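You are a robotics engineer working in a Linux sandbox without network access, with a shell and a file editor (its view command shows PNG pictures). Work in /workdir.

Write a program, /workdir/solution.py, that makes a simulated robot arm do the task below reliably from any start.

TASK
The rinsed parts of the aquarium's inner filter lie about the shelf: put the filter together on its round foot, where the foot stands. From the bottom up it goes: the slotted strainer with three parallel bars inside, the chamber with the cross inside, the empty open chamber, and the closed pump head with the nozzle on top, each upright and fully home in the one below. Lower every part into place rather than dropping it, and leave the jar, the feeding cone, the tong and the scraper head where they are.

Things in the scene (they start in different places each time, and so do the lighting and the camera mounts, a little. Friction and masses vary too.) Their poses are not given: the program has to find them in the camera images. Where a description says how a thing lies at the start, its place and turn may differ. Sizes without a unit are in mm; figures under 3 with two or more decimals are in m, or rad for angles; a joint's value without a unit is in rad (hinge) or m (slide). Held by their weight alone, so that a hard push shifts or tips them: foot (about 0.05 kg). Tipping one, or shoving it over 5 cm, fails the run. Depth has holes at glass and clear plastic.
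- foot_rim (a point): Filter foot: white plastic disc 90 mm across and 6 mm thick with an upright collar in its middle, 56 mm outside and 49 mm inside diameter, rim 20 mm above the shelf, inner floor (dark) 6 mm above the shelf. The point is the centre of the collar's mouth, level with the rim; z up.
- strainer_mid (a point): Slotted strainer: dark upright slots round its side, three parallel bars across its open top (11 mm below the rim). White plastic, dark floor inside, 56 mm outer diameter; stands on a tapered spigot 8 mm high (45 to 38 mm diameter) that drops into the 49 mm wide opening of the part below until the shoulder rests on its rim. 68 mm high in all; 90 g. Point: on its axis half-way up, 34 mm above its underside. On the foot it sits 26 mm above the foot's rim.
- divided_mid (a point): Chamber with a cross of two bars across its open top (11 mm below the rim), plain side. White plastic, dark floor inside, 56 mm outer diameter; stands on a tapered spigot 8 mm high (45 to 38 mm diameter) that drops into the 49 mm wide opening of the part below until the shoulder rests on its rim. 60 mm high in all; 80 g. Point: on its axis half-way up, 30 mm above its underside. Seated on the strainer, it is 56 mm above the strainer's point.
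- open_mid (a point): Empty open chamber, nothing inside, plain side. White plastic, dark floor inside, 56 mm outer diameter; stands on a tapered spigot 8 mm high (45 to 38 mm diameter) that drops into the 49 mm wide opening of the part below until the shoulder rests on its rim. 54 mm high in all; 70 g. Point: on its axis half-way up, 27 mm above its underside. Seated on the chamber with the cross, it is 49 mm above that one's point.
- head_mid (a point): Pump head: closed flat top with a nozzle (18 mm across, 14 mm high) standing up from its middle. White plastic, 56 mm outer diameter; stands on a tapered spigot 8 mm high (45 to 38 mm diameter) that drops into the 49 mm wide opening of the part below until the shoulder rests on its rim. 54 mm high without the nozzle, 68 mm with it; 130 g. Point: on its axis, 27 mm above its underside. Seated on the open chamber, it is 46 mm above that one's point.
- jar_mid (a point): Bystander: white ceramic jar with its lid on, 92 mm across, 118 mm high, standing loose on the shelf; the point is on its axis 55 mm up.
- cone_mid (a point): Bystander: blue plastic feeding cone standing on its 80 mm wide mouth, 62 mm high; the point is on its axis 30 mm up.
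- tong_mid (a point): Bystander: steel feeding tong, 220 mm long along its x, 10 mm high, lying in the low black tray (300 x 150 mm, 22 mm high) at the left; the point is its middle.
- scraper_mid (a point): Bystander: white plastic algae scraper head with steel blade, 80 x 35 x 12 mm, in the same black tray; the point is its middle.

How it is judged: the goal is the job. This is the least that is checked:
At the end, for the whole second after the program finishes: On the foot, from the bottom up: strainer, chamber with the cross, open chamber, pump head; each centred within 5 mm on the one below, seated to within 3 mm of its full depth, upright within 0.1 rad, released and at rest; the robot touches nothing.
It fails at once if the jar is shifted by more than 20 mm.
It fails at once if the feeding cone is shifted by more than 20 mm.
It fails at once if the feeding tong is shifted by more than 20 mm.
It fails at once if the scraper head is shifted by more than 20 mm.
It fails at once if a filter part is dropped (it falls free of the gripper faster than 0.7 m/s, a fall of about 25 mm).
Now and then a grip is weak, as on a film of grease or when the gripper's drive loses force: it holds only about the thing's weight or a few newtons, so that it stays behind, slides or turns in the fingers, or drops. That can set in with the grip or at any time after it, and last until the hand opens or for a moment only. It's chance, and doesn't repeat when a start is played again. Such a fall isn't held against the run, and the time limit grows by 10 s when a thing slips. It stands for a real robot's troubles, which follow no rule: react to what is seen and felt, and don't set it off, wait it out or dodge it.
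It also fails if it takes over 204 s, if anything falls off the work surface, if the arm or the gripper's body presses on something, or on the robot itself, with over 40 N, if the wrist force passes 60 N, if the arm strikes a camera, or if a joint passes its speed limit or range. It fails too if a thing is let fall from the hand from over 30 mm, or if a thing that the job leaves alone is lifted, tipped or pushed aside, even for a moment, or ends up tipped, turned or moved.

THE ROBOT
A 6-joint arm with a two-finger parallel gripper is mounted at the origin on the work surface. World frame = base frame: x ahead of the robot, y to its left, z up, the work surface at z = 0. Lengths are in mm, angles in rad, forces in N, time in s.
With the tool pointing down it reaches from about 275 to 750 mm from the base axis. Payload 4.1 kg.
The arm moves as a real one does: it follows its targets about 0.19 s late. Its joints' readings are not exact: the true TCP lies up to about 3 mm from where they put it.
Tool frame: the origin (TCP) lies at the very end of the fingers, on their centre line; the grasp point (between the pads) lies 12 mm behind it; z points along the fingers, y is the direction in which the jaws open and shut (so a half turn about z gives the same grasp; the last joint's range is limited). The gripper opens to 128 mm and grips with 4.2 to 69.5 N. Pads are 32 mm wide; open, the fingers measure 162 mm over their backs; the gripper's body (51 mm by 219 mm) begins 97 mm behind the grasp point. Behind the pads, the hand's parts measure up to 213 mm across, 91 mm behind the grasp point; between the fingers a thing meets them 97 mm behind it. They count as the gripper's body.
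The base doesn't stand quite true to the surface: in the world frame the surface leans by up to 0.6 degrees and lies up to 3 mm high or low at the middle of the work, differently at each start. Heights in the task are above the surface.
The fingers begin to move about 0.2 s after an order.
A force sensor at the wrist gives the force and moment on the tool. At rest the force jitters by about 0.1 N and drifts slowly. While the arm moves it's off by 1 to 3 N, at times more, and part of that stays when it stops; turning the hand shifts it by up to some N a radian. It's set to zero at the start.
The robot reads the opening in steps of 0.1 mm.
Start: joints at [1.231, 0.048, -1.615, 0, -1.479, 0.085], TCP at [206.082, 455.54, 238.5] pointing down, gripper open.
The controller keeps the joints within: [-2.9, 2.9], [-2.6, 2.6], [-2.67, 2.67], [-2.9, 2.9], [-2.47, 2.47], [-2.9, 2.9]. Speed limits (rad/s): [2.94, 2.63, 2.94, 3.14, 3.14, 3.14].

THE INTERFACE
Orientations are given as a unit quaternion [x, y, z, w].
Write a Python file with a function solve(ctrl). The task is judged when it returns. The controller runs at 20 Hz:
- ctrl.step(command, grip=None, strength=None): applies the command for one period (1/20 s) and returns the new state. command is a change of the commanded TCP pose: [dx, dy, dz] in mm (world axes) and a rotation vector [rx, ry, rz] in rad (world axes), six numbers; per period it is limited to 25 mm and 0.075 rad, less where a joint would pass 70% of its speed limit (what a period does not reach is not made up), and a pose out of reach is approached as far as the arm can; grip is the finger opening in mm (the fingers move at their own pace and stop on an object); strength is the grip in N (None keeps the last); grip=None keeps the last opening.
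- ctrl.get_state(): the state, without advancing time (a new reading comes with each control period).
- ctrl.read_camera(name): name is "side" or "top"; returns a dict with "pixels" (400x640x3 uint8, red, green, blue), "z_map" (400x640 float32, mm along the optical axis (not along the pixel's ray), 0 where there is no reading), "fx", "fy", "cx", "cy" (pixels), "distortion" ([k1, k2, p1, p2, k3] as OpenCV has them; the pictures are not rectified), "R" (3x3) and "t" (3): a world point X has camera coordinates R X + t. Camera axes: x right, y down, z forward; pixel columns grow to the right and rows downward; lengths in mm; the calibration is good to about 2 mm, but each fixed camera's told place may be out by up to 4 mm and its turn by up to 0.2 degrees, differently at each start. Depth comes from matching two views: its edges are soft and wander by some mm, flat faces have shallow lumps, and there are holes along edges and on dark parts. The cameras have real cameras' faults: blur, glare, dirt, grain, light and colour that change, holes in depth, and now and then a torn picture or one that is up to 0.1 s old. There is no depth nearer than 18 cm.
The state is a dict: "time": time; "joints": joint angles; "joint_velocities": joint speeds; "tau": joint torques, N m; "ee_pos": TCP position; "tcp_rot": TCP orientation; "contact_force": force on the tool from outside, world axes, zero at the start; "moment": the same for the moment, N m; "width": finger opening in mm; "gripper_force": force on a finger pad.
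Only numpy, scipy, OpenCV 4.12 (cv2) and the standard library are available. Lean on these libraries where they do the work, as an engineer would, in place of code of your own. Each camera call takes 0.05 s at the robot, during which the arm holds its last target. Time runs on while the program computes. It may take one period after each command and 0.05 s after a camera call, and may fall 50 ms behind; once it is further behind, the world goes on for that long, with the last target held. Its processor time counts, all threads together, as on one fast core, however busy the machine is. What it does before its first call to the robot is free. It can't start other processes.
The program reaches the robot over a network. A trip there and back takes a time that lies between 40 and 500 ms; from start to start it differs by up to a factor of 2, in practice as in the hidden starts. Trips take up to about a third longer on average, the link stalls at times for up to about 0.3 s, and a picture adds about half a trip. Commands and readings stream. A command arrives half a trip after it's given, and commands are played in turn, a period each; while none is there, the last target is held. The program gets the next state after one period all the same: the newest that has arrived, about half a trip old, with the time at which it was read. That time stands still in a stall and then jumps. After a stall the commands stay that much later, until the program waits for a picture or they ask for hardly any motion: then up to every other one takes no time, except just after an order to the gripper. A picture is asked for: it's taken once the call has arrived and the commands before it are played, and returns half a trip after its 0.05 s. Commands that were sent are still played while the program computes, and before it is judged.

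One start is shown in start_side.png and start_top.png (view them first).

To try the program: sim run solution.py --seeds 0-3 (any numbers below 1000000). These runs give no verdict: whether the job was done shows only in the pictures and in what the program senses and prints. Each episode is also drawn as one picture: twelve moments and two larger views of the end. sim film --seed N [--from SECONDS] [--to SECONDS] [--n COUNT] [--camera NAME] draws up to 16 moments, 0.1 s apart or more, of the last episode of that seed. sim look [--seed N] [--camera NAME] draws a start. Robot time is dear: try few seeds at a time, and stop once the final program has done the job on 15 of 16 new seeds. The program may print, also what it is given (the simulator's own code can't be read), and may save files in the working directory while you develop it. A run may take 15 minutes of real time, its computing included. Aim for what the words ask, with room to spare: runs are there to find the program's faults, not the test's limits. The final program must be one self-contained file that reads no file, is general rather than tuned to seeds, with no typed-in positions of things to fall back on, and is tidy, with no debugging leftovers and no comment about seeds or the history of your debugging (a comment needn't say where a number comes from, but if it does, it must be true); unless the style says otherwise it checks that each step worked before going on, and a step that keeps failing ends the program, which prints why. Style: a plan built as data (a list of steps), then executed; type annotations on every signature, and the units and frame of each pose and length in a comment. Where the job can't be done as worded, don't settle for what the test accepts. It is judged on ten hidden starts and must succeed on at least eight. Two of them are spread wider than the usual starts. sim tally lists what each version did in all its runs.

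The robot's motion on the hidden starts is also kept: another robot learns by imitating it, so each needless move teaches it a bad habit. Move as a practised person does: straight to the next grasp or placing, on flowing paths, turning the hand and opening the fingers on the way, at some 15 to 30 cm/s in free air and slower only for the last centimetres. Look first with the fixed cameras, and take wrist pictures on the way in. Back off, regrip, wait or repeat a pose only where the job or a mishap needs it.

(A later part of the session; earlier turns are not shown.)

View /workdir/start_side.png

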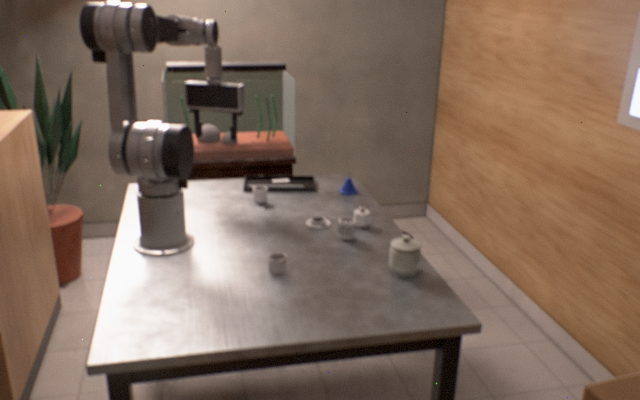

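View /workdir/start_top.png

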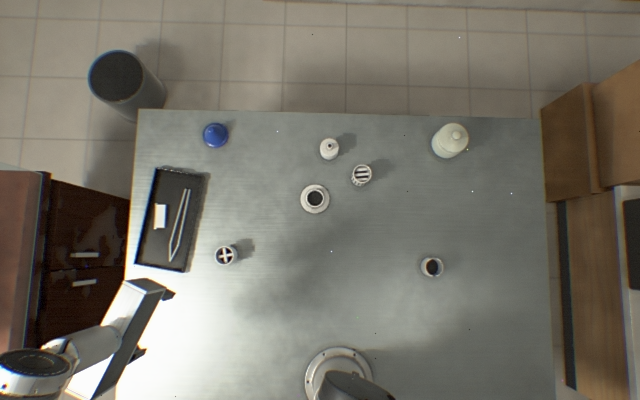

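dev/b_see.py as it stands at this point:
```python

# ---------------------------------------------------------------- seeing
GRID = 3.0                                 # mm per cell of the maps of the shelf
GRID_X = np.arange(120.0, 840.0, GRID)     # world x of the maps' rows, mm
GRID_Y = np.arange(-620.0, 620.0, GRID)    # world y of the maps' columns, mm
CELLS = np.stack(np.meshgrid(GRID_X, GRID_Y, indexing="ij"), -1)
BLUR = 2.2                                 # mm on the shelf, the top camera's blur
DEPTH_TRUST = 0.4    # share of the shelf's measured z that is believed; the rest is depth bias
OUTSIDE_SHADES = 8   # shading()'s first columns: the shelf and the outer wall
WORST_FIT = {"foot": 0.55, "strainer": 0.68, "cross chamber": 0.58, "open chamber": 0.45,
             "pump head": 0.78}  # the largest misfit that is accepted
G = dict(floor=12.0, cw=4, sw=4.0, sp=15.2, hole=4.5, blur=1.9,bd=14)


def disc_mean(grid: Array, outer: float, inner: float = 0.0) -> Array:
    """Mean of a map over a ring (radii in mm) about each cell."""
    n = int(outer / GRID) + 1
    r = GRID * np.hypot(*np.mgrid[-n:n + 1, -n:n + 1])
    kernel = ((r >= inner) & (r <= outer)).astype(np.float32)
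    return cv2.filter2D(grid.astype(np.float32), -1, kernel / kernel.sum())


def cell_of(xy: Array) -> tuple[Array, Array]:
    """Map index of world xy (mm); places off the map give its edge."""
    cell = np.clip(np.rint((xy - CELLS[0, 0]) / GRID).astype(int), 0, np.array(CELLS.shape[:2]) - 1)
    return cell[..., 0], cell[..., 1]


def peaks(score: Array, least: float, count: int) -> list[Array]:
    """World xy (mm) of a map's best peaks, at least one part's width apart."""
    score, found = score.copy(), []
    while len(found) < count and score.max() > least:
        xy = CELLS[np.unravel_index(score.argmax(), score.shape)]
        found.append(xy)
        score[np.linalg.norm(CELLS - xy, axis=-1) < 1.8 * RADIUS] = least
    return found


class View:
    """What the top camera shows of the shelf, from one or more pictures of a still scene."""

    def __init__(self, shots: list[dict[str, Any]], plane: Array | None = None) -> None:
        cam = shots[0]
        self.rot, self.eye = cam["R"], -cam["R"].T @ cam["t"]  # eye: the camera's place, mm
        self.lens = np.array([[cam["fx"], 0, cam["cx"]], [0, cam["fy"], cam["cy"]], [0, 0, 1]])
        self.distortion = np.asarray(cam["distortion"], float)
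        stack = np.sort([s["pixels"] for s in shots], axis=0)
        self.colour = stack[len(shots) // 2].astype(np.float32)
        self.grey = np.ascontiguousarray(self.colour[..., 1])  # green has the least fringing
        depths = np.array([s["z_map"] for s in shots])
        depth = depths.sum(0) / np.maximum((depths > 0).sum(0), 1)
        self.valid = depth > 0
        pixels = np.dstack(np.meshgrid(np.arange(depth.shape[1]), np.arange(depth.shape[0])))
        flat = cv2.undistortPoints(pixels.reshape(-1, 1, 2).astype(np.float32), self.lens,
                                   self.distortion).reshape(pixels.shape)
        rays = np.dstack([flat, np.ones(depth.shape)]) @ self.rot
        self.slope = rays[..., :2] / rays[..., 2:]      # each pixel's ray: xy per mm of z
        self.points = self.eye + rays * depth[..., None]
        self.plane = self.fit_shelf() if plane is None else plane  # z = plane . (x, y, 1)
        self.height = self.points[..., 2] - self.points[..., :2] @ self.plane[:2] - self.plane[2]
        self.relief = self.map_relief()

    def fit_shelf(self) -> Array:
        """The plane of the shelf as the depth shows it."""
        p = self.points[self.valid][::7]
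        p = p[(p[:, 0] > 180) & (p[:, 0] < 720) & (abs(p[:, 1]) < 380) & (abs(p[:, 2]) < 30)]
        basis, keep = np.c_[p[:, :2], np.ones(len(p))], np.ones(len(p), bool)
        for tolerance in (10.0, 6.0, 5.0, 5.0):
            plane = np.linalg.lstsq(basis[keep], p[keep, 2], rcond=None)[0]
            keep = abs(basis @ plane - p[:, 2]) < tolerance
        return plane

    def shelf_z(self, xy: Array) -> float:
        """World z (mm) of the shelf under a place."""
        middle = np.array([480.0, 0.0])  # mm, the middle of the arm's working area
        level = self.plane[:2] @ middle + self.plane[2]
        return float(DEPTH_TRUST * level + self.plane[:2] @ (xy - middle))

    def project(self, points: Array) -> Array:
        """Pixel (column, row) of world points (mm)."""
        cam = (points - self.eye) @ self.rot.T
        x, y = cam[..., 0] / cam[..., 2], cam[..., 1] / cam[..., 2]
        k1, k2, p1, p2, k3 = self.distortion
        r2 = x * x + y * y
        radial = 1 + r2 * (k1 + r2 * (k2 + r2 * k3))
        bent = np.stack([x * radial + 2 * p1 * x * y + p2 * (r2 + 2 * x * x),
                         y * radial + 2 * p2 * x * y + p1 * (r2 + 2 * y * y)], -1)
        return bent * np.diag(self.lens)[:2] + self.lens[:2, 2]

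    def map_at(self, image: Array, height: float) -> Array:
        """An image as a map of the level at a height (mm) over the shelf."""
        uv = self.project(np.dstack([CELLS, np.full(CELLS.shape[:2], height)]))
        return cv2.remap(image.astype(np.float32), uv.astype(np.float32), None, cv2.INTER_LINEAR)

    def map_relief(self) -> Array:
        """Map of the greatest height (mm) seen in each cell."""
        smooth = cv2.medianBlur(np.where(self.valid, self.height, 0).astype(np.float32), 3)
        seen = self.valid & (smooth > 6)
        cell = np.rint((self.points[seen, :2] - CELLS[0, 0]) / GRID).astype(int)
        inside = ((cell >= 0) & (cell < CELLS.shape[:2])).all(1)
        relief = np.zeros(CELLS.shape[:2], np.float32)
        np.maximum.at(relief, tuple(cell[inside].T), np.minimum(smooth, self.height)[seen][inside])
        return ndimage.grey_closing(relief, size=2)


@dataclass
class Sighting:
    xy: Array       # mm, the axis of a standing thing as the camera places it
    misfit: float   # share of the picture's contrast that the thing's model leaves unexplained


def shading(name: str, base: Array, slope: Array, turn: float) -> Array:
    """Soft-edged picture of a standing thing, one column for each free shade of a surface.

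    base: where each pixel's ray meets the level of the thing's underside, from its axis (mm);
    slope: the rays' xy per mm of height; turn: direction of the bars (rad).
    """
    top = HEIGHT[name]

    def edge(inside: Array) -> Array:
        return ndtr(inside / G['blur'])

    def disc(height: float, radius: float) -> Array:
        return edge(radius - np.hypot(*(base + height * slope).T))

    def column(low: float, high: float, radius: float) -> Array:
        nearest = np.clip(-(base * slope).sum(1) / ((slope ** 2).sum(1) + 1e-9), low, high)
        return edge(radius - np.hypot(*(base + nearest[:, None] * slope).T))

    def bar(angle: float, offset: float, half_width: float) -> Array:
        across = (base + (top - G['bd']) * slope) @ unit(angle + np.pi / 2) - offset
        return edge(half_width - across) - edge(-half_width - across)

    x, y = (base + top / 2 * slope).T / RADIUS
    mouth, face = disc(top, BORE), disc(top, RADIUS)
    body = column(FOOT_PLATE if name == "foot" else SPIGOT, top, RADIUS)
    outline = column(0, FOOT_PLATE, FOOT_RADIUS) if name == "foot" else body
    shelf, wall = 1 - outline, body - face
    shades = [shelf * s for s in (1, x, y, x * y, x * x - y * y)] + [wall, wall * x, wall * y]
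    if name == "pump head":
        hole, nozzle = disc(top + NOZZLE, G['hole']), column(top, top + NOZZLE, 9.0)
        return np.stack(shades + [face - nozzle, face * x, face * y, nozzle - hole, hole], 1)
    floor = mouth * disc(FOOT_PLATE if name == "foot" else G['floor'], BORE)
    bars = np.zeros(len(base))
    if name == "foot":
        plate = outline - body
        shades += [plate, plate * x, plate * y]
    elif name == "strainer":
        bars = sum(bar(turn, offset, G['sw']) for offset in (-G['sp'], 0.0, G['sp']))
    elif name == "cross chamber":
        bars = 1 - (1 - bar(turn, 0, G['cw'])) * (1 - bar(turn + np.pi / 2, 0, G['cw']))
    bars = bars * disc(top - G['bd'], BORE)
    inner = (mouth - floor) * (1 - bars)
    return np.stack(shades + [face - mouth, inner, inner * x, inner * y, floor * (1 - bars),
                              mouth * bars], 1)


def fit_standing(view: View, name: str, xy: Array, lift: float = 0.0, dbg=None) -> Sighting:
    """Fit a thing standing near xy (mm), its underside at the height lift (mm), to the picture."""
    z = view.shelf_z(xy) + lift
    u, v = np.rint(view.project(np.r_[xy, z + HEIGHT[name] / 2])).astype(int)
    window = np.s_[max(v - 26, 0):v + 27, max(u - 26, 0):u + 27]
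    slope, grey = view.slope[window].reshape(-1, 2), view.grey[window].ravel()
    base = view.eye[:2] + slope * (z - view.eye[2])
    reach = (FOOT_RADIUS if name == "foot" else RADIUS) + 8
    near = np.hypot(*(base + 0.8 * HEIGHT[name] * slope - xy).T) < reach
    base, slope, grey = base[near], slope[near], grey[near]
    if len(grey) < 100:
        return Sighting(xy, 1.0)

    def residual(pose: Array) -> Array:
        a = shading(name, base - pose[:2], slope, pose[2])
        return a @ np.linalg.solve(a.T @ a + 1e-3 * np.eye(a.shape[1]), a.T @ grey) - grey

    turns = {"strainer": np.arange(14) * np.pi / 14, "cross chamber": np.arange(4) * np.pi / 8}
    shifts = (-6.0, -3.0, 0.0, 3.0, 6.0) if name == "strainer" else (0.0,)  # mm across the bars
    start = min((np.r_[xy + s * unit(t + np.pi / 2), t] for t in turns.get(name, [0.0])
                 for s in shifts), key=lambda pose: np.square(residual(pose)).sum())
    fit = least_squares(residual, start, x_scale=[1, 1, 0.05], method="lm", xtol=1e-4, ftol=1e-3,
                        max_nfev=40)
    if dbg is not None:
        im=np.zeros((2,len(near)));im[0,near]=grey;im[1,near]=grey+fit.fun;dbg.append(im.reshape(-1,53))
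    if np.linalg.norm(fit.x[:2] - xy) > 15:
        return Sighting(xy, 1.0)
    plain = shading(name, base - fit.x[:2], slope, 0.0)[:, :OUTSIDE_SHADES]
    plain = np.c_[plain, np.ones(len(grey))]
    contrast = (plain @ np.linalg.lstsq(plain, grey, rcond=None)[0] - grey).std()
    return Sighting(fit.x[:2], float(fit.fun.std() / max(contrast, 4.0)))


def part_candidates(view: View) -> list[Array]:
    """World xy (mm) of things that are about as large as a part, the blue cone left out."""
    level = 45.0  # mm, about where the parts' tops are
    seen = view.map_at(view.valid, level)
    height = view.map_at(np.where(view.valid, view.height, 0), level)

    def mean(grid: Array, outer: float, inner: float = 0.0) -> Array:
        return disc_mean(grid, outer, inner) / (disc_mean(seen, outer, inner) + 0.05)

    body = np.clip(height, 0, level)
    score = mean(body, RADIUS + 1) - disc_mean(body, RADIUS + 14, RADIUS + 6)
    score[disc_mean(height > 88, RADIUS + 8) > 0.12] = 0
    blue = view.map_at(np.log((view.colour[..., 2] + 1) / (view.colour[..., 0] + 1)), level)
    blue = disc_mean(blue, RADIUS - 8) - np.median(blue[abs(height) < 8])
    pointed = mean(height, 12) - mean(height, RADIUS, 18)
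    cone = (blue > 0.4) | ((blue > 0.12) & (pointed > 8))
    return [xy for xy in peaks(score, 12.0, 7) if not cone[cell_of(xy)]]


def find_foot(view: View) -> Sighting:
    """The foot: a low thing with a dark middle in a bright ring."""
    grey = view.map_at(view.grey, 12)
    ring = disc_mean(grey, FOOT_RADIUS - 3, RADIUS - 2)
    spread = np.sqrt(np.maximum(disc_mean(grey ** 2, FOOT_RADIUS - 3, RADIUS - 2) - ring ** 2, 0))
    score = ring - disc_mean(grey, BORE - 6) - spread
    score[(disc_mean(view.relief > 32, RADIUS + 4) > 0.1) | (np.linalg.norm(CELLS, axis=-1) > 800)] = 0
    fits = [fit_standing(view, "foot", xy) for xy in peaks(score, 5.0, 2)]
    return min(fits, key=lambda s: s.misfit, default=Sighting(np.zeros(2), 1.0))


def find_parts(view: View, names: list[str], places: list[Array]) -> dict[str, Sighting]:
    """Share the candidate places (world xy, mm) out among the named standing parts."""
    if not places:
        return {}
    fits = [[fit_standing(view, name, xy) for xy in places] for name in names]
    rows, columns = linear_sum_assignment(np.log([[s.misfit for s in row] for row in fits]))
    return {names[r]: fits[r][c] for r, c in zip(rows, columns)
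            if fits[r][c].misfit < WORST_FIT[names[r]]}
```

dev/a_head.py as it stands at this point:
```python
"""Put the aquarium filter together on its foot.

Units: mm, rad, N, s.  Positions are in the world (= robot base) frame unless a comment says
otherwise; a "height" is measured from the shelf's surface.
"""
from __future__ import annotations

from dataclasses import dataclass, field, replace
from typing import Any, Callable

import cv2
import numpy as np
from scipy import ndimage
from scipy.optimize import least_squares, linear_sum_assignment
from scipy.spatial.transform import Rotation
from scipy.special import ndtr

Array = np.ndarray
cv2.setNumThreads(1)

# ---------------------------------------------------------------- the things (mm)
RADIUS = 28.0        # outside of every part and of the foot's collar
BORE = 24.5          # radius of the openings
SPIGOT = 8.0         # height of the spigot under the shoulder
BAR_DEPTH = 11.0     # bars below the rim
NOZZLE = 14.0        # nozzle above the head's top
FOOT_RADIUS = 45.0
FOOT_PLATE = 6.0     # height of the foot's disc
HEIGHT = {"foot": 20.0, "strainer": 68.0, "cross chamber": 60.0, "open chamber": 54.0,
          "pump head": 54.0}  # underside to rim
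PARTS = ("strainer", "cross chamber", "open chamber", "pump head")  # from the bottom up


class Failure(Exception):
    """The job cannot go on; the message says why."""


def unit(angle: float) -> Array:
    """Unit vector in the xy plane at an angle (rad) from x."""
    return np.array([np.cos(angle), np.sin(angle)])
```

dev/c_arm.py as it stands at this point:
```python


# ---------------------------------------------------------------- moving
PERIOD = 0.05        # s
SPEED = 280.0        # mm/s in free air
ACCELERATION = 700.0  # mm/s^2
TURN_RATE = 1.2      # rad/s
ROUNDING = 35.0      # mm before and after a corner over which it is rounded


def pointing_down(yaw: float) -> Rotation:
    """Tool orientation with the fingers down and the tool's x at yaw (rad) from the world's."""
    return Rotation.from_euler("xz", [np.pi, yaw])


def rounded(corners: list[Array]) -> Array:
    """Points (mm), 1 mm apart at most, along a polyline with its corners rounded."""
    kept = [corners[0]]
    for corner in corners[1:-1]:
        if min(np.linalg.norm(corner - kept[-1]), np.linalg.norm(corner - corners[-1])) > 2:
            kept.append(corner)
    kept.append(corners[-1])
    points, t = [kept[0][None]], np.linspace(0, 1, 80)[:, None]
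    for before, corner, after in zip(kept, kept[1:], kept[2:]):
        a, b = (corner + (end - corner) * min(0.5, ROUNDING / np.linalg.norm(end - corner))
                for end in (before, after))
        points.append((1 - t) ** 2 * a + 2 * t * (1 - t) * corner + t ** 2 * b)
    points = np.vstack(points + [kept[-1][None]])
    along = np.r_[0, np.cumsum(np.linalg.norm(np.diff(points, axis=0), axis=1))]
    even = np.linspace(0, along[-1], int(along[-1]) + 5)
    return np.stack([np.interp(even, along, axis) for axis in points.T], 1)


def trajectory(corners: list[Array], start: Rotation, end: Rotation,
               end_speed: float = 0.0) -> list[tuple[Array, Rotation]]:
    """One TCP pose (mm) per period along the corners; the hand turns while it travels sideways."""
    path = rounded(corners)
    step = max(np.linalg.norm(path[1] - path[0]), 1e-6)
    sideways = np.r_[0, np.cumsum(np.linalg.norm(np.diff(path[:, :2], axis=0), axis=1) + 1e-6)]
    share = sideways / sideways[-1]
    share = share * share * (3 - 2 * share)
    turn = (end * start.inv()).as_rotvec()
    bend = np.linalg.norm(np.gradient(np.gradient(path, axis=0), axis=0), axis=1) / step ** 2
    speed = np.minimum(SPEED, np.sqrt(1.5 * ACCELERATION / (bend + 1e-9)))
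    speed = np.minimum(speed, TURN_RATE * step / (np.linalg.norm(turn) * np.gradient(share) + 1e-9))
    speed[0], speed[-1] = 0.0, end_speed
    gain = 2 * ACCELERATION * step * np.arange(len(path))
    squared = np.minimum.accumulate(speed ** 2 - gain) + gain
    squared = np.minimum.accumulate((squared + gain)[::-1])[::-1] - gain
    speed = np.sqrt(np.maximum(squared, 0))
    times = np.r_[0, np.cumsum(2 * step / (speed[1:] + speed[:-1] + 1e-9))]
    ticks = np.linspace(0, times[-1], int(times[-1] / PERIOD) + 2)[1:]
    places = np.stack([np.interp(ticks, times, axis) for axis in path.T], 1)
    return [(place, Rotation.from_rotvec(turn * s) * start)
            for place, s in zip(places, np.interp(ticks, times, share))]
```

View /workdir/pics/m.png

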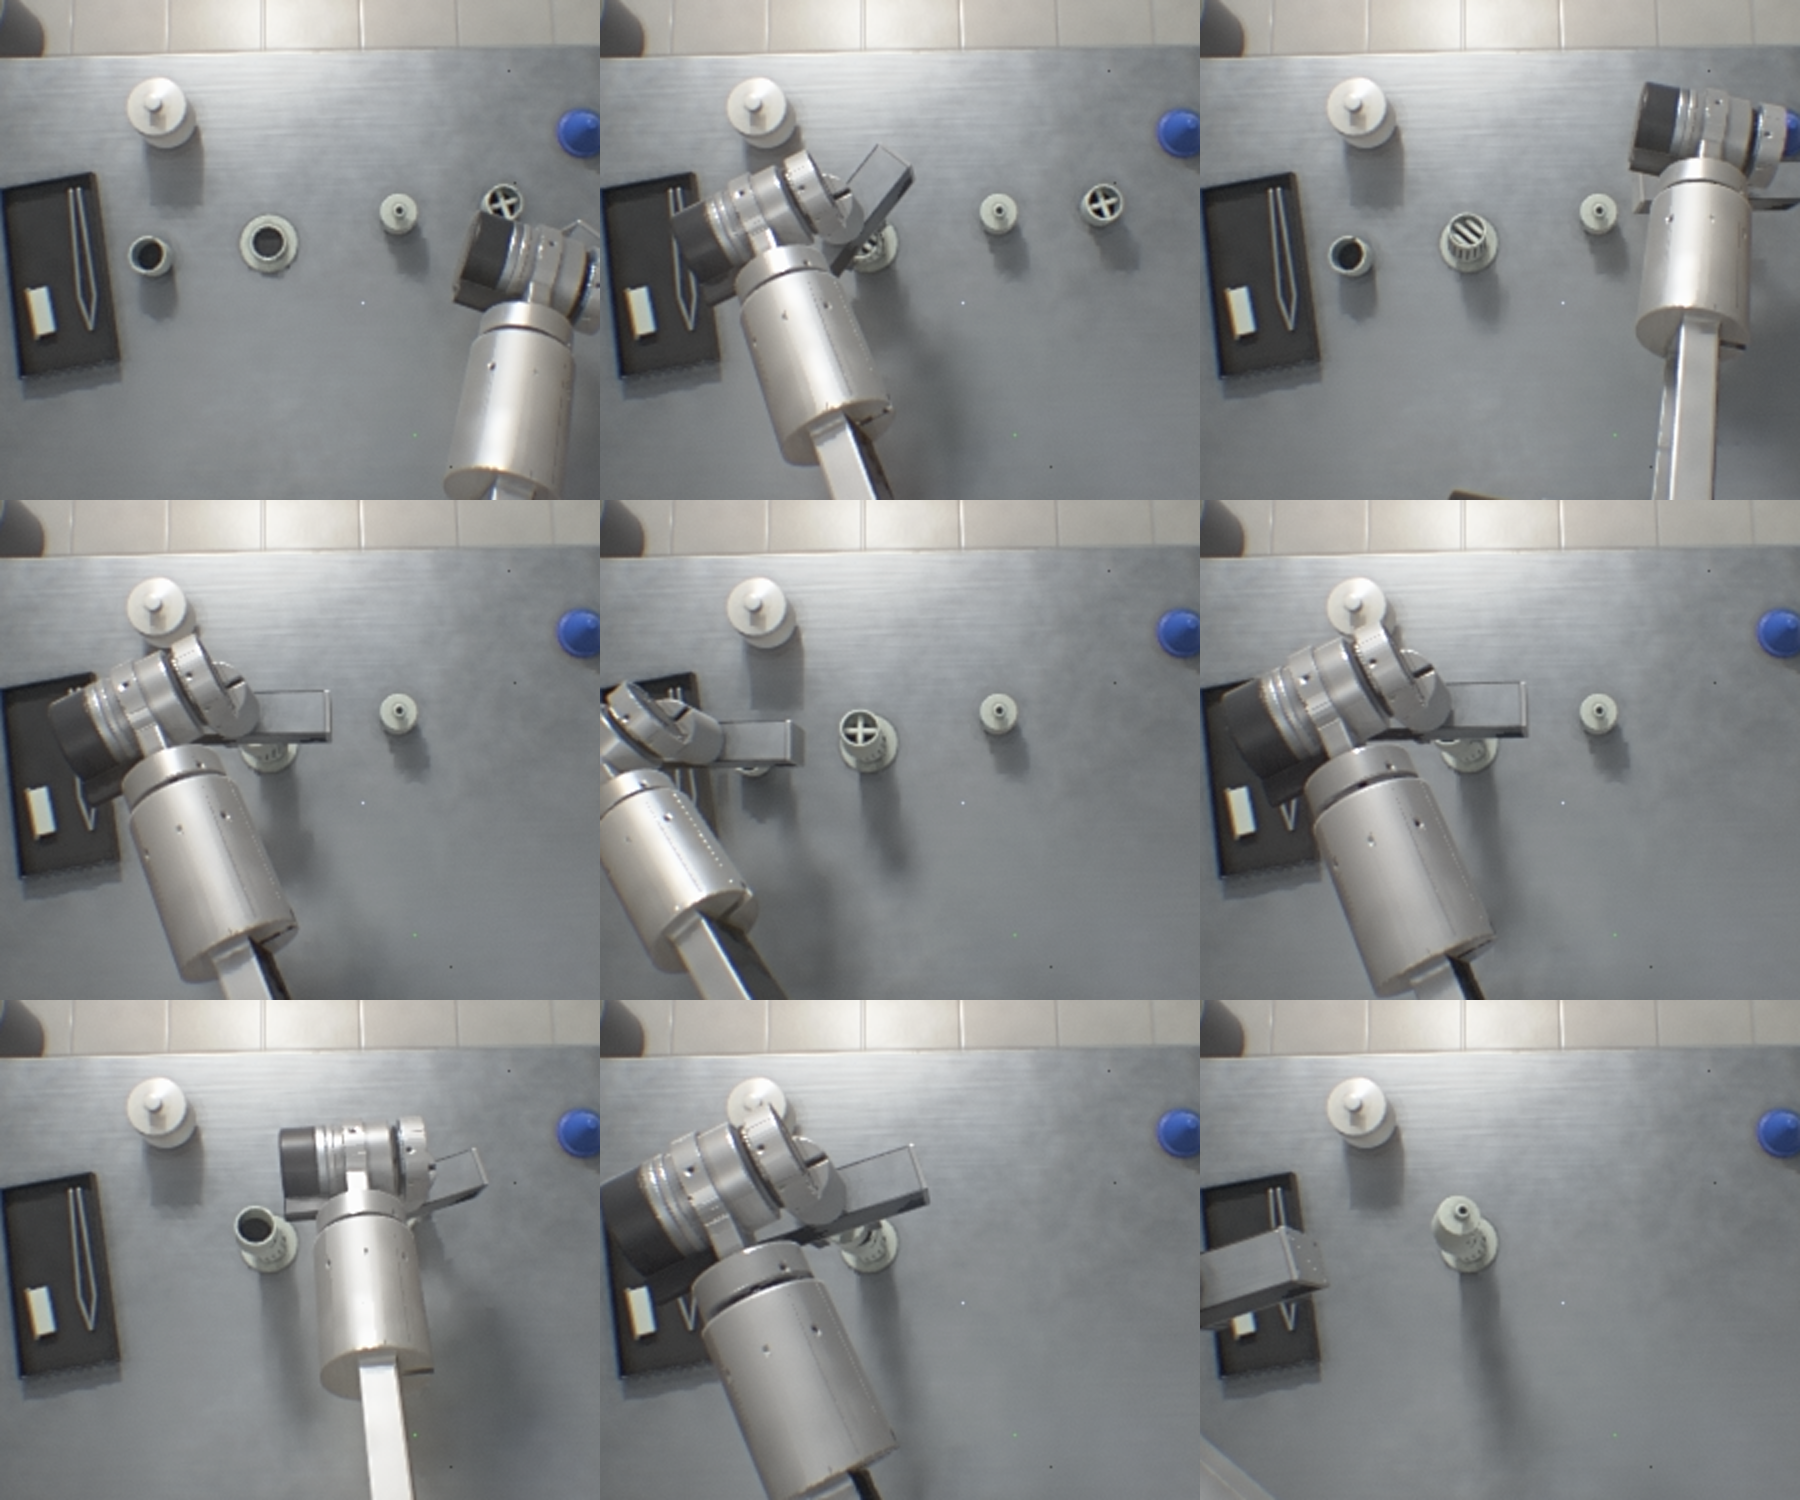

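```bash
cd /workdir; cat > dev/k.py <<'E'
import pickle,numpy as np
from scipy.spatial.transform import Rotation as Ro
from scipy.optimize import least_squares
np.set_printoptions(precision=3,suppress=True,linewidth=200)
shots,log,pics=pickle.load(open('data/x1.pkl','rb'))
for n in ('strainer','cross chamber','open chamber','pump head'):
    L=[s for s in log if s['tag']==n+' close'];F=np.array([s['contact_force'] for s in L]);M=np.array([s['moment'] for s in L])*1000;g=np.array([s['gripper_force'] for s in L])
    b=g==0;m=(g>0)&(g<2);dF=F[m].mean(0)-F[b][-6:].mean(0);dM=M[m].mean(0)-M[b][-6:].mean(0)
    print(n,dF,dM,g[m].mean(),np.linalg.norm(dM[:2])/np.linalg.norm(dF[:2]),[round(s['width'],1) for s in L if s['gripper_force']>0][:1],L[-1]['width'],M[b].std(0))
q=np.array([s['joints'] for s in log])[::5];P=np.array([s['ee_pos'] for s in log])[::5];R=Ro.from_quat([s['tcp_rot'] for s in log])[::5]
print(q.min(0),q.max(0))
r=np.hypot(P[:,0],P[:,1]);c,s=np.cos(q[:,0]),np.sin(q[:,0]);u=P[:,0]*c+P[:,1]*s;v=-P[:,0]*s+P[:,1]*c
print('lateral',v.mean(),v.std(),'pitch',(-q[:,1]+q[:,2]+q[:,4]).std(),(q[:,1]+q[:,2]+q[:,4]).std(),(-q[:,1]+q[:,2]+q[:,4]).mean(),(q[:,1]+q[:,2]+q[:,4]).mean())
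for sg in(1,-1):
  a=sg*q[:,1];b=a+q[:,2];e=b+q[:,4];o=np.ones(len(a));z=0*o
  A=np.r_[np.c_[o,z,-np.sin(a),np.cos(a),-np.sin(b),np.cos(b),-np.sin(e)],np.c_[z,o,np.cos(a),np.sin(a),np.cos(b),np.sin(b),np.cos(e)]]
  x=np.linalg.lstsq(A,np.r_[u,P[:,2]],rcond=None)[0];print(sg,x,(A@x-np.r_[u,P[:,2]]).std())
E
python3 dev/k.py
```

```text
strainer [ 0.235 -0.167  0.11 ] [-29.446 -42.805   2.915] 0.11017834066296928 180.36124939521585 [71.4] 56.65 [7.063 6.285 6.189]
cross chamber [-0.035 -0.318 -0.004] [-46.254  -1.271  -4.882] 0.0912666355179681 144.70922409511493 [71.5] 56.65 [5.293 4.652 5.284]
open chamber [-0.12  -0.166  0.049] [-42.41   -4.678   1.756] 0.0852297215505342 208.32169285059544 [68.9] 56.43 [4.599 3.641 4.357]
pump head [ 0.007 -0.177  0.109] [-42.026 -14.528  -0.972] 0.12338087864918634 250.98815253345444 [71.8] 55.77 [5.503 5.964 6.232]
[-0.34  -0.425 -2.194 -0.002 -1.65  -1.24 ] [ 1.231  0.499 -1.304  0.001 -0.999  0.731]
lateral -42.42923218663408 0.28142663680853824 pitch 0.0031032401681881615 0.3529460724449318 -3.1400314300748695 -2.727424521123028
1 [ 856.827  676.992 -723.536 -772.369  452.69   144.739 -454.475] 10.242813571682015
-1 [ -0.021 317.744 364.348  -0.124 482.816   0.008 398.838] 0.02761372585696854
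```

```bash
cd /workdir; python3 - <<'E'
s=open('dev/b_see.py').read()
for k,v in {"G['blur']":"BLUR","G['hole']":"NOZZLE_BORE","G['floor']":"FLOOR","G['sw']":"BAR / 2","G['cw']":"BAR / 2","G['sp']":"BAR_PITCH","G['bd']":"BAR_DEPTH"}.items(): s=s.replace(k,v)
s=s[:s.index("G = dict")]+s[s.index("\n",s.index("G = dict"))+1:]
s=s.replace("BLUR = 2.2","BLUR = 1.9").replace(", dbg=None","")
a=s.index("    if dbg is not None");b=s.index("    if np.linalg.norm(fit.x[:2]");s=s[:a]+s[b:]
s=s.replace('''        """Map of the greatest height (mm) seen in each cell."""
        smooth = cv2.medianBlur(np.where(self.valid, self.height, 0).astype(np.float32), 3)
        seen = self.valid & (smooth > 6)
''','''        """Map of the greatest height (mm) seen in each cell, the robot left out."""
        smooth = cv2.medianBlur(np.where(self.valid, self.height, 0).astype(np.float32), 3)
        blobs = ndimage.label(ndimage.binary_dilation(smooth > 135, iterations=4))[0]
        robot = np.isin(blobs, np.unique(blobs[smooth > 280]))
        seen = self.valid & (smooth > 6) & ~robot
''')
open('dev/b_see.py','w').write(s)
s=open('dev/a_head.py').read()
s=s.replace("BAR_DEPTH = 11.0     # bars below the rim\n","""FLOOR = 12.0         # a part's dark floor above its underside
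BAR = 8.0            # width of the bars
BAR_PITCH = 15.2     # spacing of the strainer's bars
BAR_DEPTH = 14.0     # middle of the bars below the rim
NOZZLE_BORE = 4.5    # radius of the nozzle's dark hole
""")
open('dev/a_head.py','w').write(s)
E
cat > dev/d_arm.py <<'E'

class Arm:
    """The robot, with the pose it was last ordered to and the readings it has sent."""

    def __init__(self, ctrl: Any) -> None:
        self.ctrl = ctrl
        self.state = ctrl.get_state()
        self.pos = np.array(self.state["ee_pos"], float)      # ordered TCP position, mm
        self.rot = Rotation.from_quat(self.state["tcp_rot"])  # ordered TCP orientation
        self.readings = [self.state]

    def step(self, pos: Array | None = None, rot: Rotation | None = None,
             grip: float | None = None) -> dict[str, Any]:
        """Order a TCP pose (mm) and a finger opening (mm) for one period; None keeps the last."""
        pos, rot = self.pos if pos is None else pos, self.rot if rot is None else rot
        command = np.r_[pos - self.pos, (rot * self.rot.inv()).as_rotvec()]
        self.state = self.ctrl.step(command, grip, GRIP_FORCE)
        self.pos, self.rot = np.array(pos, float), rot
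        self.readings.append(self.state)
        return self.state

    def wait(self, done: Callable[[], bool], seconds: float) -> bool:
        """Hold still until done(), for some seconds at most; tells whether it came about."""
        for _ in range(int(seconds / PERIOD)):
            if done():
                return True
            self.step()
        return done()

    def follow(self, poses: list[tuple[Array, Rotation]], grip: float | None = None,
               carrying: bool = False) -> None:
        """Play a trajectory; the fingers go to grip (mm) on the way."""
        for i, (pos, rot) in enumerate(poses):
            before = self.pos
            self.step(pos, rot, grip if i >= len(poses) // 3 else None)
            if carrying and not self.holding():
                stride = self.pos - before
                for share in (0.8, 0.6, 0.4, 0.2):
                    self.step(self.pos + share * np.r_[stride[:2], max(stride[2], 0.0)])
                raise Mishap("the part has slipped out of the fingers")

    def holding(self) -> bool:
        return bool(self.state["width"] > 2 * RADIUS - 6)

    def at_rest(self) -> bool:
        recent = np.array([s["ee_pos"] for s in self.readings[-4:]])
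        fresh = self.state["time"] - self.readings[-4:][0]["time"] > 2 * PERIOD
        return bool(fresh and np.ptp(recent, axis=0).max() < 0.25)

    def mean(self, key: str, count: int) -> Array:
        """Mean of a reading over the last periods."""
        return np.mean([s[key] for s in self.readings[-count:]], axis=0)

    def look(self, count: int, plane: Array | None = None) -> View:
        view = View([self.ctrl.read_camera("top") for _ in range(count)], plane)
        self.state = self.ctrl.get_state()
        return view

    def yaw(self) -> float:
        """Direction (rad) in the xy plane in which the fingers shut, less a quarter turn."""
        y = self.rot.apply([0, 1, 0])
        return float(np.arctan2(y[0], -y[1]))


class Offset:
    """Kalman filter for the shift (mm) from the camera's xy of a place to the arm's xy of it.

    Its state is a constant shift, four terms that grow across the shelf, and a shift at the foot.
    """

    def __init__(self) -> None:
        self.x = np.zeros(8)
        self.cov = np.diag(np.square([4.5, 4.5, 0.003, 0.003, 0.002, 0.002, 1.0, 1.0]))

    @staticmethod
    def basis(xy: Array, foot: bool = False) -> Array:
        x, y = xy - MIDDLE
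        return np.array([[1, 0, x, -y, x, y, foot, 0], [0, 1, y, x, -y, x, 0, foot]], float)

    def update(self, rows: Array, values: Array, sigma: float) -> None:
        """Take in that rows @ state was measured as values (mm), to within sigma (mm)."""
        spread = rows @ self.cov @ rows.T + sigma ** 2 * np.eye(len(rows))
        gain = self.cov @ rows.T @ np.linalg.inv(spread)
        self.x = self.x + gain @ (values - rows @ self.x)
        self.cov = self.cov - gain @ rows @ self.cov

    def sigma(self, xy: Array, direction: Array) -> float:
        """Uncertainty (mm) of the shift at a place, along a direction."""
        row = direction @ self.basis(xy)
        return float(np.sqrt(row @ self.cov @ row))

E
cat > dev/e_job.py <<'E'

# ---------------------------------------------------------------- the job
GRASP = 22.0         # mm, fingertips above a standing part's underside
PAD = 16.0           # mm, half the width of a finger
FINGER = 17.0        # mm, thickness of a finger
BODY = (30.0, 110.0)  # mm, half sizes of the gripper's body along the tool's x and y
BODY_RISE = 103.0    # mm from the fingertips to the gripper's body
SENSOR = 200.0       # mm from the fingertips to the force sensor
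CLEARANCE = 28.0     # mm kept over whatever is passed
INNER_REACH = 320.0  # mm from the base axis that paths keep
HOVER = 13.0         # mm above its seat at which a part slows to a creep
CREEP = 8.0          # mm/s
TOUCH = 2.5          # N that count as contact
TRIES = 4            # mishaps with one part after which the job is given up


@dataclass
class Hold:
    """How the part in the hand was taken."""
    seen: Array   # mm, the part's xy according to the camera
    hand: Array   # mm, the TCP's xy when the fingers shut
    along: Array  # unit xy vector along the pads, in which the fingers do not centre the part


@dataclass
class Job:
    """What is known about the scene, and the steps that change it."""
    arm: Arm
    offset: Offset = field(default_factory=Offset)
    view: View | None = None                  # the last survey
    foot: Array | None = None                 # mm, camera xy of the foot
    top: Array | None = None                  # mm, camera xy of the stack's top opening
    stacked: int = 0                          # parts on the foot
    loose: dict[str, Array] = field(default_factory=dict)  # mm, camera xy of standing parts
    clutter: Array | None = None              # map of the heights (mm) of all other things
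    hold: Hold | None = None
    released: tuple[Hold, Array] | None = None  # the last part set down, and the TCP's xy then

    # -- the scene

    def seat_height(self, level: int) -> float:
        """Height (mm) of the underside of the part at a level of the stack (0: on the foot)."""
        return HEIGHT["foot"] - SPIGOT + sum(HEIGHT[n] - SPIGOT for n in PARTS[:level])

    def obstacles(self, without: str = "") -> Array:
        """Map of the heights (mm) of everything on the shelf but one part."""
        heights = self.clutter.copy()
        things = [(xy, RADIUS, HEIGHT[n] + NOZZLE * (n == "pump head"))
                  for n, xy in self.loose.items() if n != without]
        if without != "stack":
            rim = self.seat_height(self.stacked) + SPIGOT + NOZZLE * (self.stacked == len(PARTS))
            things += [(self.foot, RADIUS, rim), (self.foot, FOOT_RADIUS, FOOT_PLATE)]
        for xy, radius, height in things:
            inside = np.linalg.norm(CELLS - xy, axis=-1) < radius
            heights[inside] = np.maximum(heights[inside], height)
        return heights

    def survey(self) -> None:
        """Find the foot and every part that is not on it."""
        for _ in range(3):
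            self.view = view = self.arm.look(3)
            if self.stacked == 0:
                foot = find_foot(view)
                if foot.misfit > WORST_FIT["foot"]:
                    missing = ["foot"]
                    continue
                self.foot = self.top = foot.xy
            names = list(PARTS[self.stacked:])
            places = [xy for xy in part_candidates(view) if np.linalg.norm(xy - self.foot) > 45]
            found = find_parts(view, names, places)
            missing = [name for name in names if name not in found]
            if not missing:
                break
        else:
            raise Failure(f"cannot find the {' or the '.join(missing)}")
        print("SURVEY", self.foot, found)
        self.loose = {name: sighting.xy for name, sighting in found.items()}
        self.clutter = view.relief.copy()
        for xy in [self.foot, *self.loose.values()]:
            self.clutter[np.linalg.norm(CELLS - xy, axis=-1) < RADIUS + 11] = 0

    def see_stack(self, view: View) -> bool | None:
        """Whether the top part is where it belongs (None: hidden); learns where just it is."""
        name, lift = PARTS[self.stacked - 1], self.seat_height(self.stacked - 1)
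        rim = lift + HEIGHT[name]
        inside = np.linalg.norm(CELLS - self.top, axis=-1) < RADIUS + 10
        heights = view.map_at(np.where(view.valid, view.height, np.nan), rim)[inside]
        if np.mean(heights > rim + 40) > 0.05:
            return None
        sighting = fit_standing(view, name, self.top, lift)
        print("  STACK", name, sighting.xy - self.top, round(sighting.misfit, 2), np.nanpercentile(heights, 85) - rim)
        if sighting.misfit > WORST_FIT[name]:
            return False
        self.top = sighting.xy
        return True

    def learn_from_stack(self, sigma: float) -> None:
        """The stack's top, seen to within sigma (mm), is where the hand let go of it."""
        hold, hand = self.released
        along = np.outer(hold.along, hold.along)
        rows = Offset.basis(self.foot, True) - along @ Offset.basis(hold.seen)
        print("  INNOV", hand + along @ (hold.seen - hold.hand) - self.top - rows @ self.offset.x, sigma)
        self.offset.update(rows, hand + along @ (hold.seen - hold.hand) - self.top, sigma)
        self.released = None

    # -- planning motions

    def route(self, goal: Array, hang: float, heights: Array, lead_in: float) -> list[Array]:
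        """Corners (mm) of a path to goal: a taut string over the obstacles' map.

        hang: how far (mm) the load reaches below the fingertips; lead_in: least final descent (mm).
        """
        start = self.arm.pos
        count = int(np.linalg.norm(goal[:2] - start[:2]) / 8) + 2
        share = np.linspace(0, 1, count)
        track = start[:2] + share[:, None] * (goal[:2] - start[:2])
        radius = np.linalg.norm(track, axis=1)
        via = int(radius.argmin())
        if radius[via] < INNER_REACH and 3 < via < count - 4:
            push = track[via] * (INNER_REACH / radius[via] - 1)
            track += np.interp(share, [0, share[via], 1], [0, 1, 0])[:, None] * push
        else:
            via = 0
        cells, tall = CELLS[heights > 12], heights[heights > 12]
        distance = np.linalg.norm(track[:, None] - cells, axis=-1)
        under = np.where(distance < 62, tall + hang, np.where(distance < 125, tall - BODY_RISE, 0))
        need = np.maximum(under.max(1, initial=0), hang) + CLEARANCE + self.view.shelf_z(goal[:2])
        need[0], need[-1] = max(need[0], start[2]), max(need[-1], goal[2] + lead_in)
        knots = [0]
        while knots[-1] < count - 1:
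            i = knots[-1]
            rise = (need[i + 1:] - need[i]) / (share[i + 1:] - share[i])
            knots.append(count - 1 - int(rise[::-1].argmax()))
        z = np.interp(share, share[knots], need[knots])
        return [start] + [np.r_[track[i], z[i]] for i in sorted({*knots, via})] + [goal]

    def choose_yaw(self, name: str, opening: float) -> float:
        """The yaw (rad) nearest the present one that leaves the hand room at part and stack."""
        now = self.arm.yaw()
        yaws = now + np.radians(np.arange(-180, 181, 5))
        room = np.full(len(yaws), 22.0)
        sites = [(self.loose[name], GRASP, self.obstacles(name))]
        others = replace(self, loose={n: xy for n, xy in self.loose.items() if n != name})
        sites.append((self.foot, GRASP + self.seat_height(self.stacked), others.obstacles("stack")))
        for xy, tip, heights in sites:
            near = np.linalg.norm(CELLS - xy, axis=-1) < 150
            for half_x, half_y, low in ((PAD, opening / 2 + FINGER, tip - 10),
                                        (*BODY, tip + BODY_RISE - 25)):
                cells = CELLS[near & (heights > low)] - xy
                x, y = abs(cells @ unit(yaws)) - half_x, abs(cells @ unit(yaws + np.pi / 2)) - half_y
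                gap = np.hypot(np.maximum(x, 0), np.maximum(y, 0)) + np.minimum(np.maximum(x, y), 0)
                room = np.minimum(room, gap.min(0, initial=99.0))
            room[abs(yaws - np.arctan2(xy[1], xy[0])) > 2.5] = -99.0  # range of the last joint
        best = int(np.argmax(room - 3.0 * abs(yaws - now)))
        print("  YAW", round(yaws[best], 2), room[best])
        return float(yaws[best])

    # -- steps

    def reach(self, name: str) -> None:
        """Bring the open fingers round a standing part."""
        seen = self.loose[name]
        yaw = self.choose_yaw(name, 84.0)
        opening = 2 * (RADIUS + np.clip(3 * self.offset.sigma(seen, unit(yaw + np.pi / 2)) + 3, 9, 16))
        goal = np.r_[seen + Offset.basis(seen) @ self.offset.x, self.view.shelf_z(seen) + GRASP]
        corners = self.route(goal, 0.0, self.obstacles(), 50.0)
        self.arm.follow(trajectory(corners, self.arm.rot, pointing_down(yaw)), opening)
        if self.released is not None:
            verdict = self.see_stack(self.arm.look(1, self.view.plane))
            self.learn_from_stack(1.2 if verdict else 2.5)
        if not self.arm.wait(lambda: np.linalg.norm(self.arm.state["ee_pos"] - goal) < 3, 2.0):
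            raise Mishap(f"the hand did not get to the {name}")

    def grip(self, name: str) -> None:
        """Shut the fingers gently; the finger that touches first tells where the part stood."""
        arm = self.arm
        first, width = len(arm.readings), arm.state["width"]
        while width > 2 * RADIUS - 4:
            width -= 1.5
            arm.step(grip=width)
        arm.step(grip=0.0)
        arm.wait(lambda: arm.state["gripper_force"] > 0.6 * GRIP_FORCE or not arm.holding(), 1.2)
        if not 2 * RADIUS - 4 < arm.state["width"] < 2 * RADIUS + 4:
            raise Mishap(f"the fingers did not shut round the {name}")
        seen, yaw = self.loose.pop(name), arm.yaw()
        self.hold = Hold(seen, arm.state["ee_pos"][:2], unit(yaw))
        across = unit(yaw + np.pi / 2)
        shift, sigma = first_touch(arm.readings[first:], across)
        print("  TOUCH", name, round(shift, 2), round(sigma, 2), "e_n", (across @ (self.hold.hand - seen) + shift).round(2))
        self.offset.update((across @ Offset.basis(seen))[None],
                           np.array([across @ (self.hold.hand - seen) + shift]), sigma)

    def seat_pose(self) -> Array:
        """Where the TCP (mm) should be with the held part seated."""
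        hold = self.hold
        in_hand = hold.along @ (hold.seen + Offset.basis(hold.seen) @ self.offset.x - hold.hand)
        xy = self.top + Offset.basis(self.foot, True) @ self.offset.x - in_hand * hold.along
        return np.r_[xy, self.view.shelf_z(self.foot) + self.seat_height(self.stacked) + GRASP]

    def carry(self, name: str) -> None:
        """Take the held part to just above the stack."""
        corners = self.route(self.seat_pose() + [0, 0, HOVER], GRASP, self.obstacles(), 40.0)
        self.arm.follow(trajectory(corners, self.arm.rot, self.arm.rot, CREEP), carrying=True)

    def lower(self, floor: float, free: Array) -> float | None:
        """Creep down to the z floor (mm) at most; the TCP's z at contact, if there is one."""
        arm = self.arm
        for _ in range(int((arm.pos[2] - floor) / (CREEP * PERIOD)) + 16):
            state = arm.step(np.r_[arm.pos[:2], max(arm.pos[2] - CREEP * PERIOD, floor)])
            if not arm.holding():
                raise Mishap("the part has slipped out of the fingers")
            slow = state["ee_pos"][2] - arm.pos[2] < 10
            if slow and state["contact_force"][2] - free[2] > TOUCH:
                return float(state["ee_pos"][2])
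        return None

    def seat(self, name: str) -> None:
        """Lower the held part until it is felt to be home; off the rim if it lands there."""
        arm = self.arm
        rim = self.seat_pose()[2] + SPIGOT  # the TCP's z with the spigot standing on the rim
        for _ in range(4):
            start = len(arm.readings)
            free = np.median([s["contact_force"] for s in arm.readings[-20:]], axis=0)
            z = self.lower(rim - SPIGOT - 6, free)
            print("  SEAT", name, None if z is None else round(z - rim + SPIGOT, 2), "t", arm.state["time"])
            if z is None:
                break
            arm.step(np.r_[arm.pos[:2], z - 0.5])
            if z < rim - SPIGOT / 2:
                break
            arm.wait(lambda: False, 0.6)
            lever = contact_lever(arm.readings[start:], free)
            print("  LEVER", lever)
            if np.linalg.norm(lever) < 8:
                break
            rim = min(s["ee_pos"][2] for s in arm.readings[start:])
            aside = arm.pos[:2] - 4.0 * lever / np.linalg.norm(lever)
            corners = [arm.pos, np.r_[arm.pos[:2], z + 3], np.r_[aside, z + 3]]
            arm.follow(trajectory(corners, arm.rot, arm.rot), carrying=True)
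            arm.wait(lambda: False, 0.8)

    def release(self, name: str) -> None:
        arm = self.arm
        arm.step(grip=2 * RADIUS + 18)
        if not arm.wait(lambda: arm.state["width"] > 2 * RADIUS + 4, 2.0):
            raise Failure(f"the fingers do not let go of the {name}")
        self.released, self.hold = (self.hold, arm.pos[:2]), None
        self.stacked += 1

    def withdraw(self) -> None:
        """Swing the arm up and aside, out of the top camera's view of the stack."""
        side = 1.0 if self.foot[1] > self.view.eye[1] else -1.0
        bearing = np.arctan2(self.foot[1], self.foot[0]) + 0.55 * side
        goal = np.r_[450.0 * unit(np.clip(bearing, -1.2, 1.2)), 280.0]
        self.arm.follow(trajectory(self.route(goal, 0.0, self.obstacles(), 0.0), self.arm.rot,
                                   self.arm.rot))

    def inspect(self) -> None:
        verdict = self.see_stack(self.arm.look(2, self.view.plane))
        self.learn_from_stack(1.2)
        print("VERDICT", verdict)


def first_touch(readings: list[dict[str, Any]], across: Array) -> tuple[float, float]:
    """How far (mm) along across the part stood from the fingers' middle, and the uncertainty.

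    The opening at the first touch gives the distance, the moment on the wrist gives the side.
    """
    pad = np.array([s["gripper_force"] for s in readings])
    width = np.array([s["width"] for s in readings])
    push = np.array([s["moment"] for s in readings])[:, :2] @ [across[1], -across[0]]
    first = int(np.argmax(pad > 0.01))
    if first < 3:
        return 0.0, 10.0
    distance = max((width[first - 1] + width[first]) / 2 - width[-1], 0.0) / 2
    pushing = (pad > 0.01) & (pad < 1.0) & (width > width[-1] + 0.5)
    if not pushing.any():
        return 0.0, float(np.hypot(distance, 0.7))
    signal = push[pushing].mean() - push[max(first - 4, 0):first].mean()
    side = np.tanh(signal * 0.03 / (0.006 ** 2 * (1 / pushing.sum() + 1.0)))  # N m
    print("   sig", round(signal, 3), pushing.sum(), round(distance, 2))
    return float(distance * side), float(np.hypot(distance * np.sqrt(1 - side ** 2), 0.8))


def contact_lever(readings: list[dict[str, Any]], free: Array) -> Array:
    """Where (world xy from the hand's axis, mm) the held part's underside is being pushed up."""
    force = np.array([s["contact_force"] for s in readings])
    moment = 1000 * np.array([s["moment"] for s in readings])  # N mm
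    loaded = force[:, 2] - free[2] > TOUCH
    first = int(np.argmax(loaded))
    before = np.s_[max(first - 6, 0):max(first - 2, 1)]
    f = force[loaded][:4].mean(0) - force[before].mean(0)
    m = moment[loaded][:4].mean(0) - moment[before].mean(0)
    depth = SENSOR + GRASP
    return np.array([-m[1] - depth * f[0], m[0] - depth * f[1]]) / max(f[2], TOUCH)


@dataclass(frozen=True)
class Step:
    action: Callable[..., None]  # a method of Job
    args: tuple[str, ...] = ()


def assembly_plan(stacked: int) -> list[Step]:
    """The steps that finish a stack that has some parts on it already."""
    per_part = (Job.reach, Job.grip, Job.carry, Job.seat, Job.release)
    return ([Step(Job.survey)]
            + [Step(action, (name,)) for name in PARTS[stacked:] for action in per_part]
            + [Step(Job.withdraw), Step(Job.inspect)])


def solve(ctrl: Any) -> None:
    job = Job(Arm(ctrl))
    plan = assembly_plan(0)
    try:
        while plan:
            step = plan.pop(0)
            try:
                step.action(job, *step.args)
            except Mishap as mishap:
                print("MISHAP", mishap, job.arm.state["time"])
                job.arm.step(grip=80)
                job.arm.wait(lambda: False, 1)
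                job.withdraw()
                job.arm.look(3)
                raise Failure("x")
    except Failure as failure:
        print(f"Stopped: {failure}.")
E
python3 - <<'E'
s=open('/workdir/dev/c_arm.py').read()
s=s.replace("ROUNDING = 35.0","GRIP_FORCE = 9.0     # N: ample for a part, and it slides in the fingers before a push gets hard\nLANDING = 5.0        # 1/s: speed allowed per mm that is left of a path\nROUNDING = 35.0")
s=s.replace("    speed[0], speed[-1]","    speed = np.minimum(speed, max(end_speed, 25.0) + LANDING * step * np.arange(len(path))[::-1])\n    speed[0], speed[-1]")
open('/workdir/dev/c_arm.py','w').write(s)
s=open('/workdir/dev/a_head.py').read()
s=s.replace('def unit(','''class Mishap(Exception):
    """A step went wrong in a way that a fresh look and another try may mend."""


def unit(''').replace("# from the bottom up\n","# from the bottom up\nMIDDLE = np.array([480.0, 0.0])  # world xy of the middle of the arm's working area\n")
open('/workdir/dev/a_head.py','w').write(s)
s=open('/workdir/dev/b_see.py').read()
s=s.replace("        middle = np.array([480.0, 0.0])  # mm, the middle of the arm's working area\n","").replace("@ middle","@ MIDDLE").replace("xy - middle","xy - MIDDLE")
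open('/workdir/dev/b_see.py','w').write(s)
E
cat > dev/z_log.py <<'E'

import pickle as _p, os as _os, time as _t
np.set_printoptions(precision=2, suppress=True, linewidth=200)
_solve = solve
class _Rec:
    def __init__(s, c): s.c=c; s.log=[]; s.pics=[]; s.cmd=np.zeros(6)
    def get_state(s): return s.c.get_state()
    def step(s, c, g=None, f=None):
        r=s.c.step(c,g,f); s.cmd=s.cmd+c
        import sys
        fr=sys._getframe(); tags=[]
        while fr: tags.append(fr.f_code.co_name); fr=fr.f_back
        s.log.append(dict(r,cmd=s.cmd[:3]+[206.082,455.54,238.5],g=g,tag=tags[tags.index('solve')-1])); return r
    def read_camera(s,n):
        r=s.c.read_camera(n); s.pics.append((s.c.get_state(),r)); return r
def solve(ctrl):
    r=_Rec(ctrl)
    try: _solve(r)
    finally:
        f='/workdir/data/r%d_%d.pkl'%(_t.time()%1e6,_os.getpid()); print(f); _p.dump((r.log,r.pics),open(f,'wb'))
E
cat > dev/mk.sh <<'E'
cd /workdir; cat dev/a_head.py dev/b_see.py dev/c_arm.py dev/d_arm.py dev/e_job.py > dev/sol.py; cat dev/sol.py dev/z_log.py > dev/run.py
E
sh dev/mk.sh; sim run dev/run.py --seeds 0-2
```

```text
seed 0: ran (42.58 s, 0.71 s of it while the program computed)
  peaks (forces smoothed over 0.04 s; joint_speed as a share of its limit): {'wrist_N': 19.93, 'joint_speed': 0.44}
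  printed:
    SURVEY [463.27 210.09] {'strainer': Sighting(xy=array([549.42,  54.17]), misfit=0.44017523288179666), 'cross chamber': Sighting(xy=array([ 636.58, -112.56]), misfit=0.35485658071957016), 'open chamber': Sighting(xy=array([ 469.73, -247.04]), misfit=0.18993533160791332), 'pump head': Sighting(xy=array([524.08, -38.29]), misfit=0.554531610831638)}
      YAW 2.19 15.567307082071153
       sig 0.057 3 2.31
      TOUCH strainer 2.31 0.8 e_n 2.24
      SEAT strainer -0.11 t 10.2333
      YAW -0.51 20.323320434727663
      STACK strainer [0.54 0.26] 0.46 -20.037342
      INNOV [-0.54 -0.26] 1.2
      TOUCH cross chamber 0.0 0.84 e_n -1.9
      SEAT cross chamber -0.28 t 20.5667
      YAW -1.04 22.0
      STACK cross chamber [0.51 0.28] 0.39 -17.89421
      INNOV [-0.51 -0.28] 1.2
      TOUCH open chamber 0.0 0.86 e_n -2.08
      SEAT open chamber -0.43 t 30.75
      YAW -1.12 22.0
      STACK open chamber [0.33 0.15] 0.33 -23.853134
      INNOV [-0.33 -0.15] 1.2
       sig -0.083 2 0.61
      TOUCH pump head -0.61 0.8 e_n -2.67
    MISHAP the part has slipped out of the fingers 36.7167
    Stopped: x.
    /workdir/data/r218654_7522.pkl
seed 1: ran (46.44 s, 0.67 s of it while the program computed)
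  peaks (forces smoothed over 0.04 s; joint_speed as a share of its limit): {'wrist_N': 20.33, 'joint_speed': 0.36}
  printed:
    SURVEY [498.71 194.71] {'strainer': Sighting(xy=array([ 395.31, -184.71]), misfit=0.4294845380513158), 'cross chamber': Sighting(xy=array([ 547.8 , -165.46]), misfit=0.3251085553845429), 'open chamber': Sighting(xy=array([479.78, 372.43]), misfit=0.21212598881757067), 'pump head': Sighting(xy=array([536.55,  -6.09]), misfit=0.5354088926360745)}
      YAW 1.67 8.261091191904871
       sig -0.064 3 2.56
      TOUCH strainer -2.56 0.8 e_n -2.86
      SEAT strainer -1.08 t 11.95
      YAW -0.69 17.96949970698566
      STACK strainer [ 0.19 -0.89] 0.44 -21.682938
      INNOV [-0.19  0.89] 1.2
       sig -0.046 8 6.1
      TOUCH cross chamber -6.11 0.8 e_n -3.72
      SEAT cross chamber -1.07 t 22.6
      YAW 1.06 14.1929391154464
      STACK cross chamber [-0.16  0.04] 0.32 -18.749466
      INNOV [ 0.16 -0.04] 1.2
      TOUCH open chamber 0.0 0.76 e_n -5.73
      SEAT open chamber 1.24 t 31.7417
      YAW -0.51 22.0
      STACK open chamber [ 0.1  -0.36] 0.28 -23.839142
      INNOV [-0.1   0.36] 1.2
       sig 0.014 1 0.88
      TOUCH pump head 0.88 0.8 e_n -2.98
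      SEAT pump head -0.22 t 41.0667
      STACK pump head [ 0.49 -0.72] 0.64 2.2289429
      INNOV [-0.49  0.72] 1.2
    VERDICT True
    /workdir/data/r218637_7521.pkl
seed 2: ran (46.8 s, 0.84 s of it while the program computed)
  peaks (forces smoothed over 0.04 s; joint_speed as a share of its limit): {'wrist_N': 17.99, 'joint_speed': 0.43}
  printed:
    SURVEY [ 384.52 -291.09] {'strainer': Sighting(xy=array([565.72,  99.49]), misfit=0.45447943166779753), 'cross chamber': Sighting(xy=array([515.84, 224.43]), misfit=0.26992153194906293), 'open chamber': Sighting(xy=array([ 599.39, -190.12]), misfit=0.1877754725993764), 'pump head': Sighting(xy=array([490.91, 311.57]), misfit=0.5714551890051015)}
      YAW 0.1 12.805627852775963
      TOUCH strainer 0.0 0.87 e_n 0.02
      SEAT strainer 0.14 t 10.8417
      YAW 1.06 16.164568443873087
      STACK strainer [-0.33  0.77] 0.5 -16.25827
      INNOV [ 0.33 -0.77] 1.2
       sig 0.056 4 3.58
      TOUCH cross chamber 3.58 0.8 e_n 3.56
      SEAT cross chamber 0.16 t 21.4833
      YAW -0.86 22.0
      STACK cross chamber [0.39 0.38] 0.37 -15.387276
      INNOV [-0.39 -0.38] 1.2
      TOUCH open chamber 0.0 0.87 e_n -3.15
      SEAT open chamber 0.12 t 30.8833
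      YAW -1.3 21.82243424864378
      STACK open chamber [-0.87  0.5 ] 0.19 -16.424103
      INNOV [ 0.87 -0.5 ] 1.2
       sig 0.049 1 1.02
      TOUCH pump head 1.02 0.8 e_n -2.83
      SEAT pump head 0.19 t 41.975
      STACK pump head [0.08 0.68] 0.52 1.8737488
      INNOV [-0.08 -0.68] 1.2
    VERDICT True
    /workdir/data/r218677_7523.pkl
seed 0 drawn, picture: /workdir/pics/film_16_0.png
seed 1 drawn, picture: /workdir/pics/film_16_1.png
seed 2 drawn, picture: /workdir/pics/film_16_2.png
3 run
```

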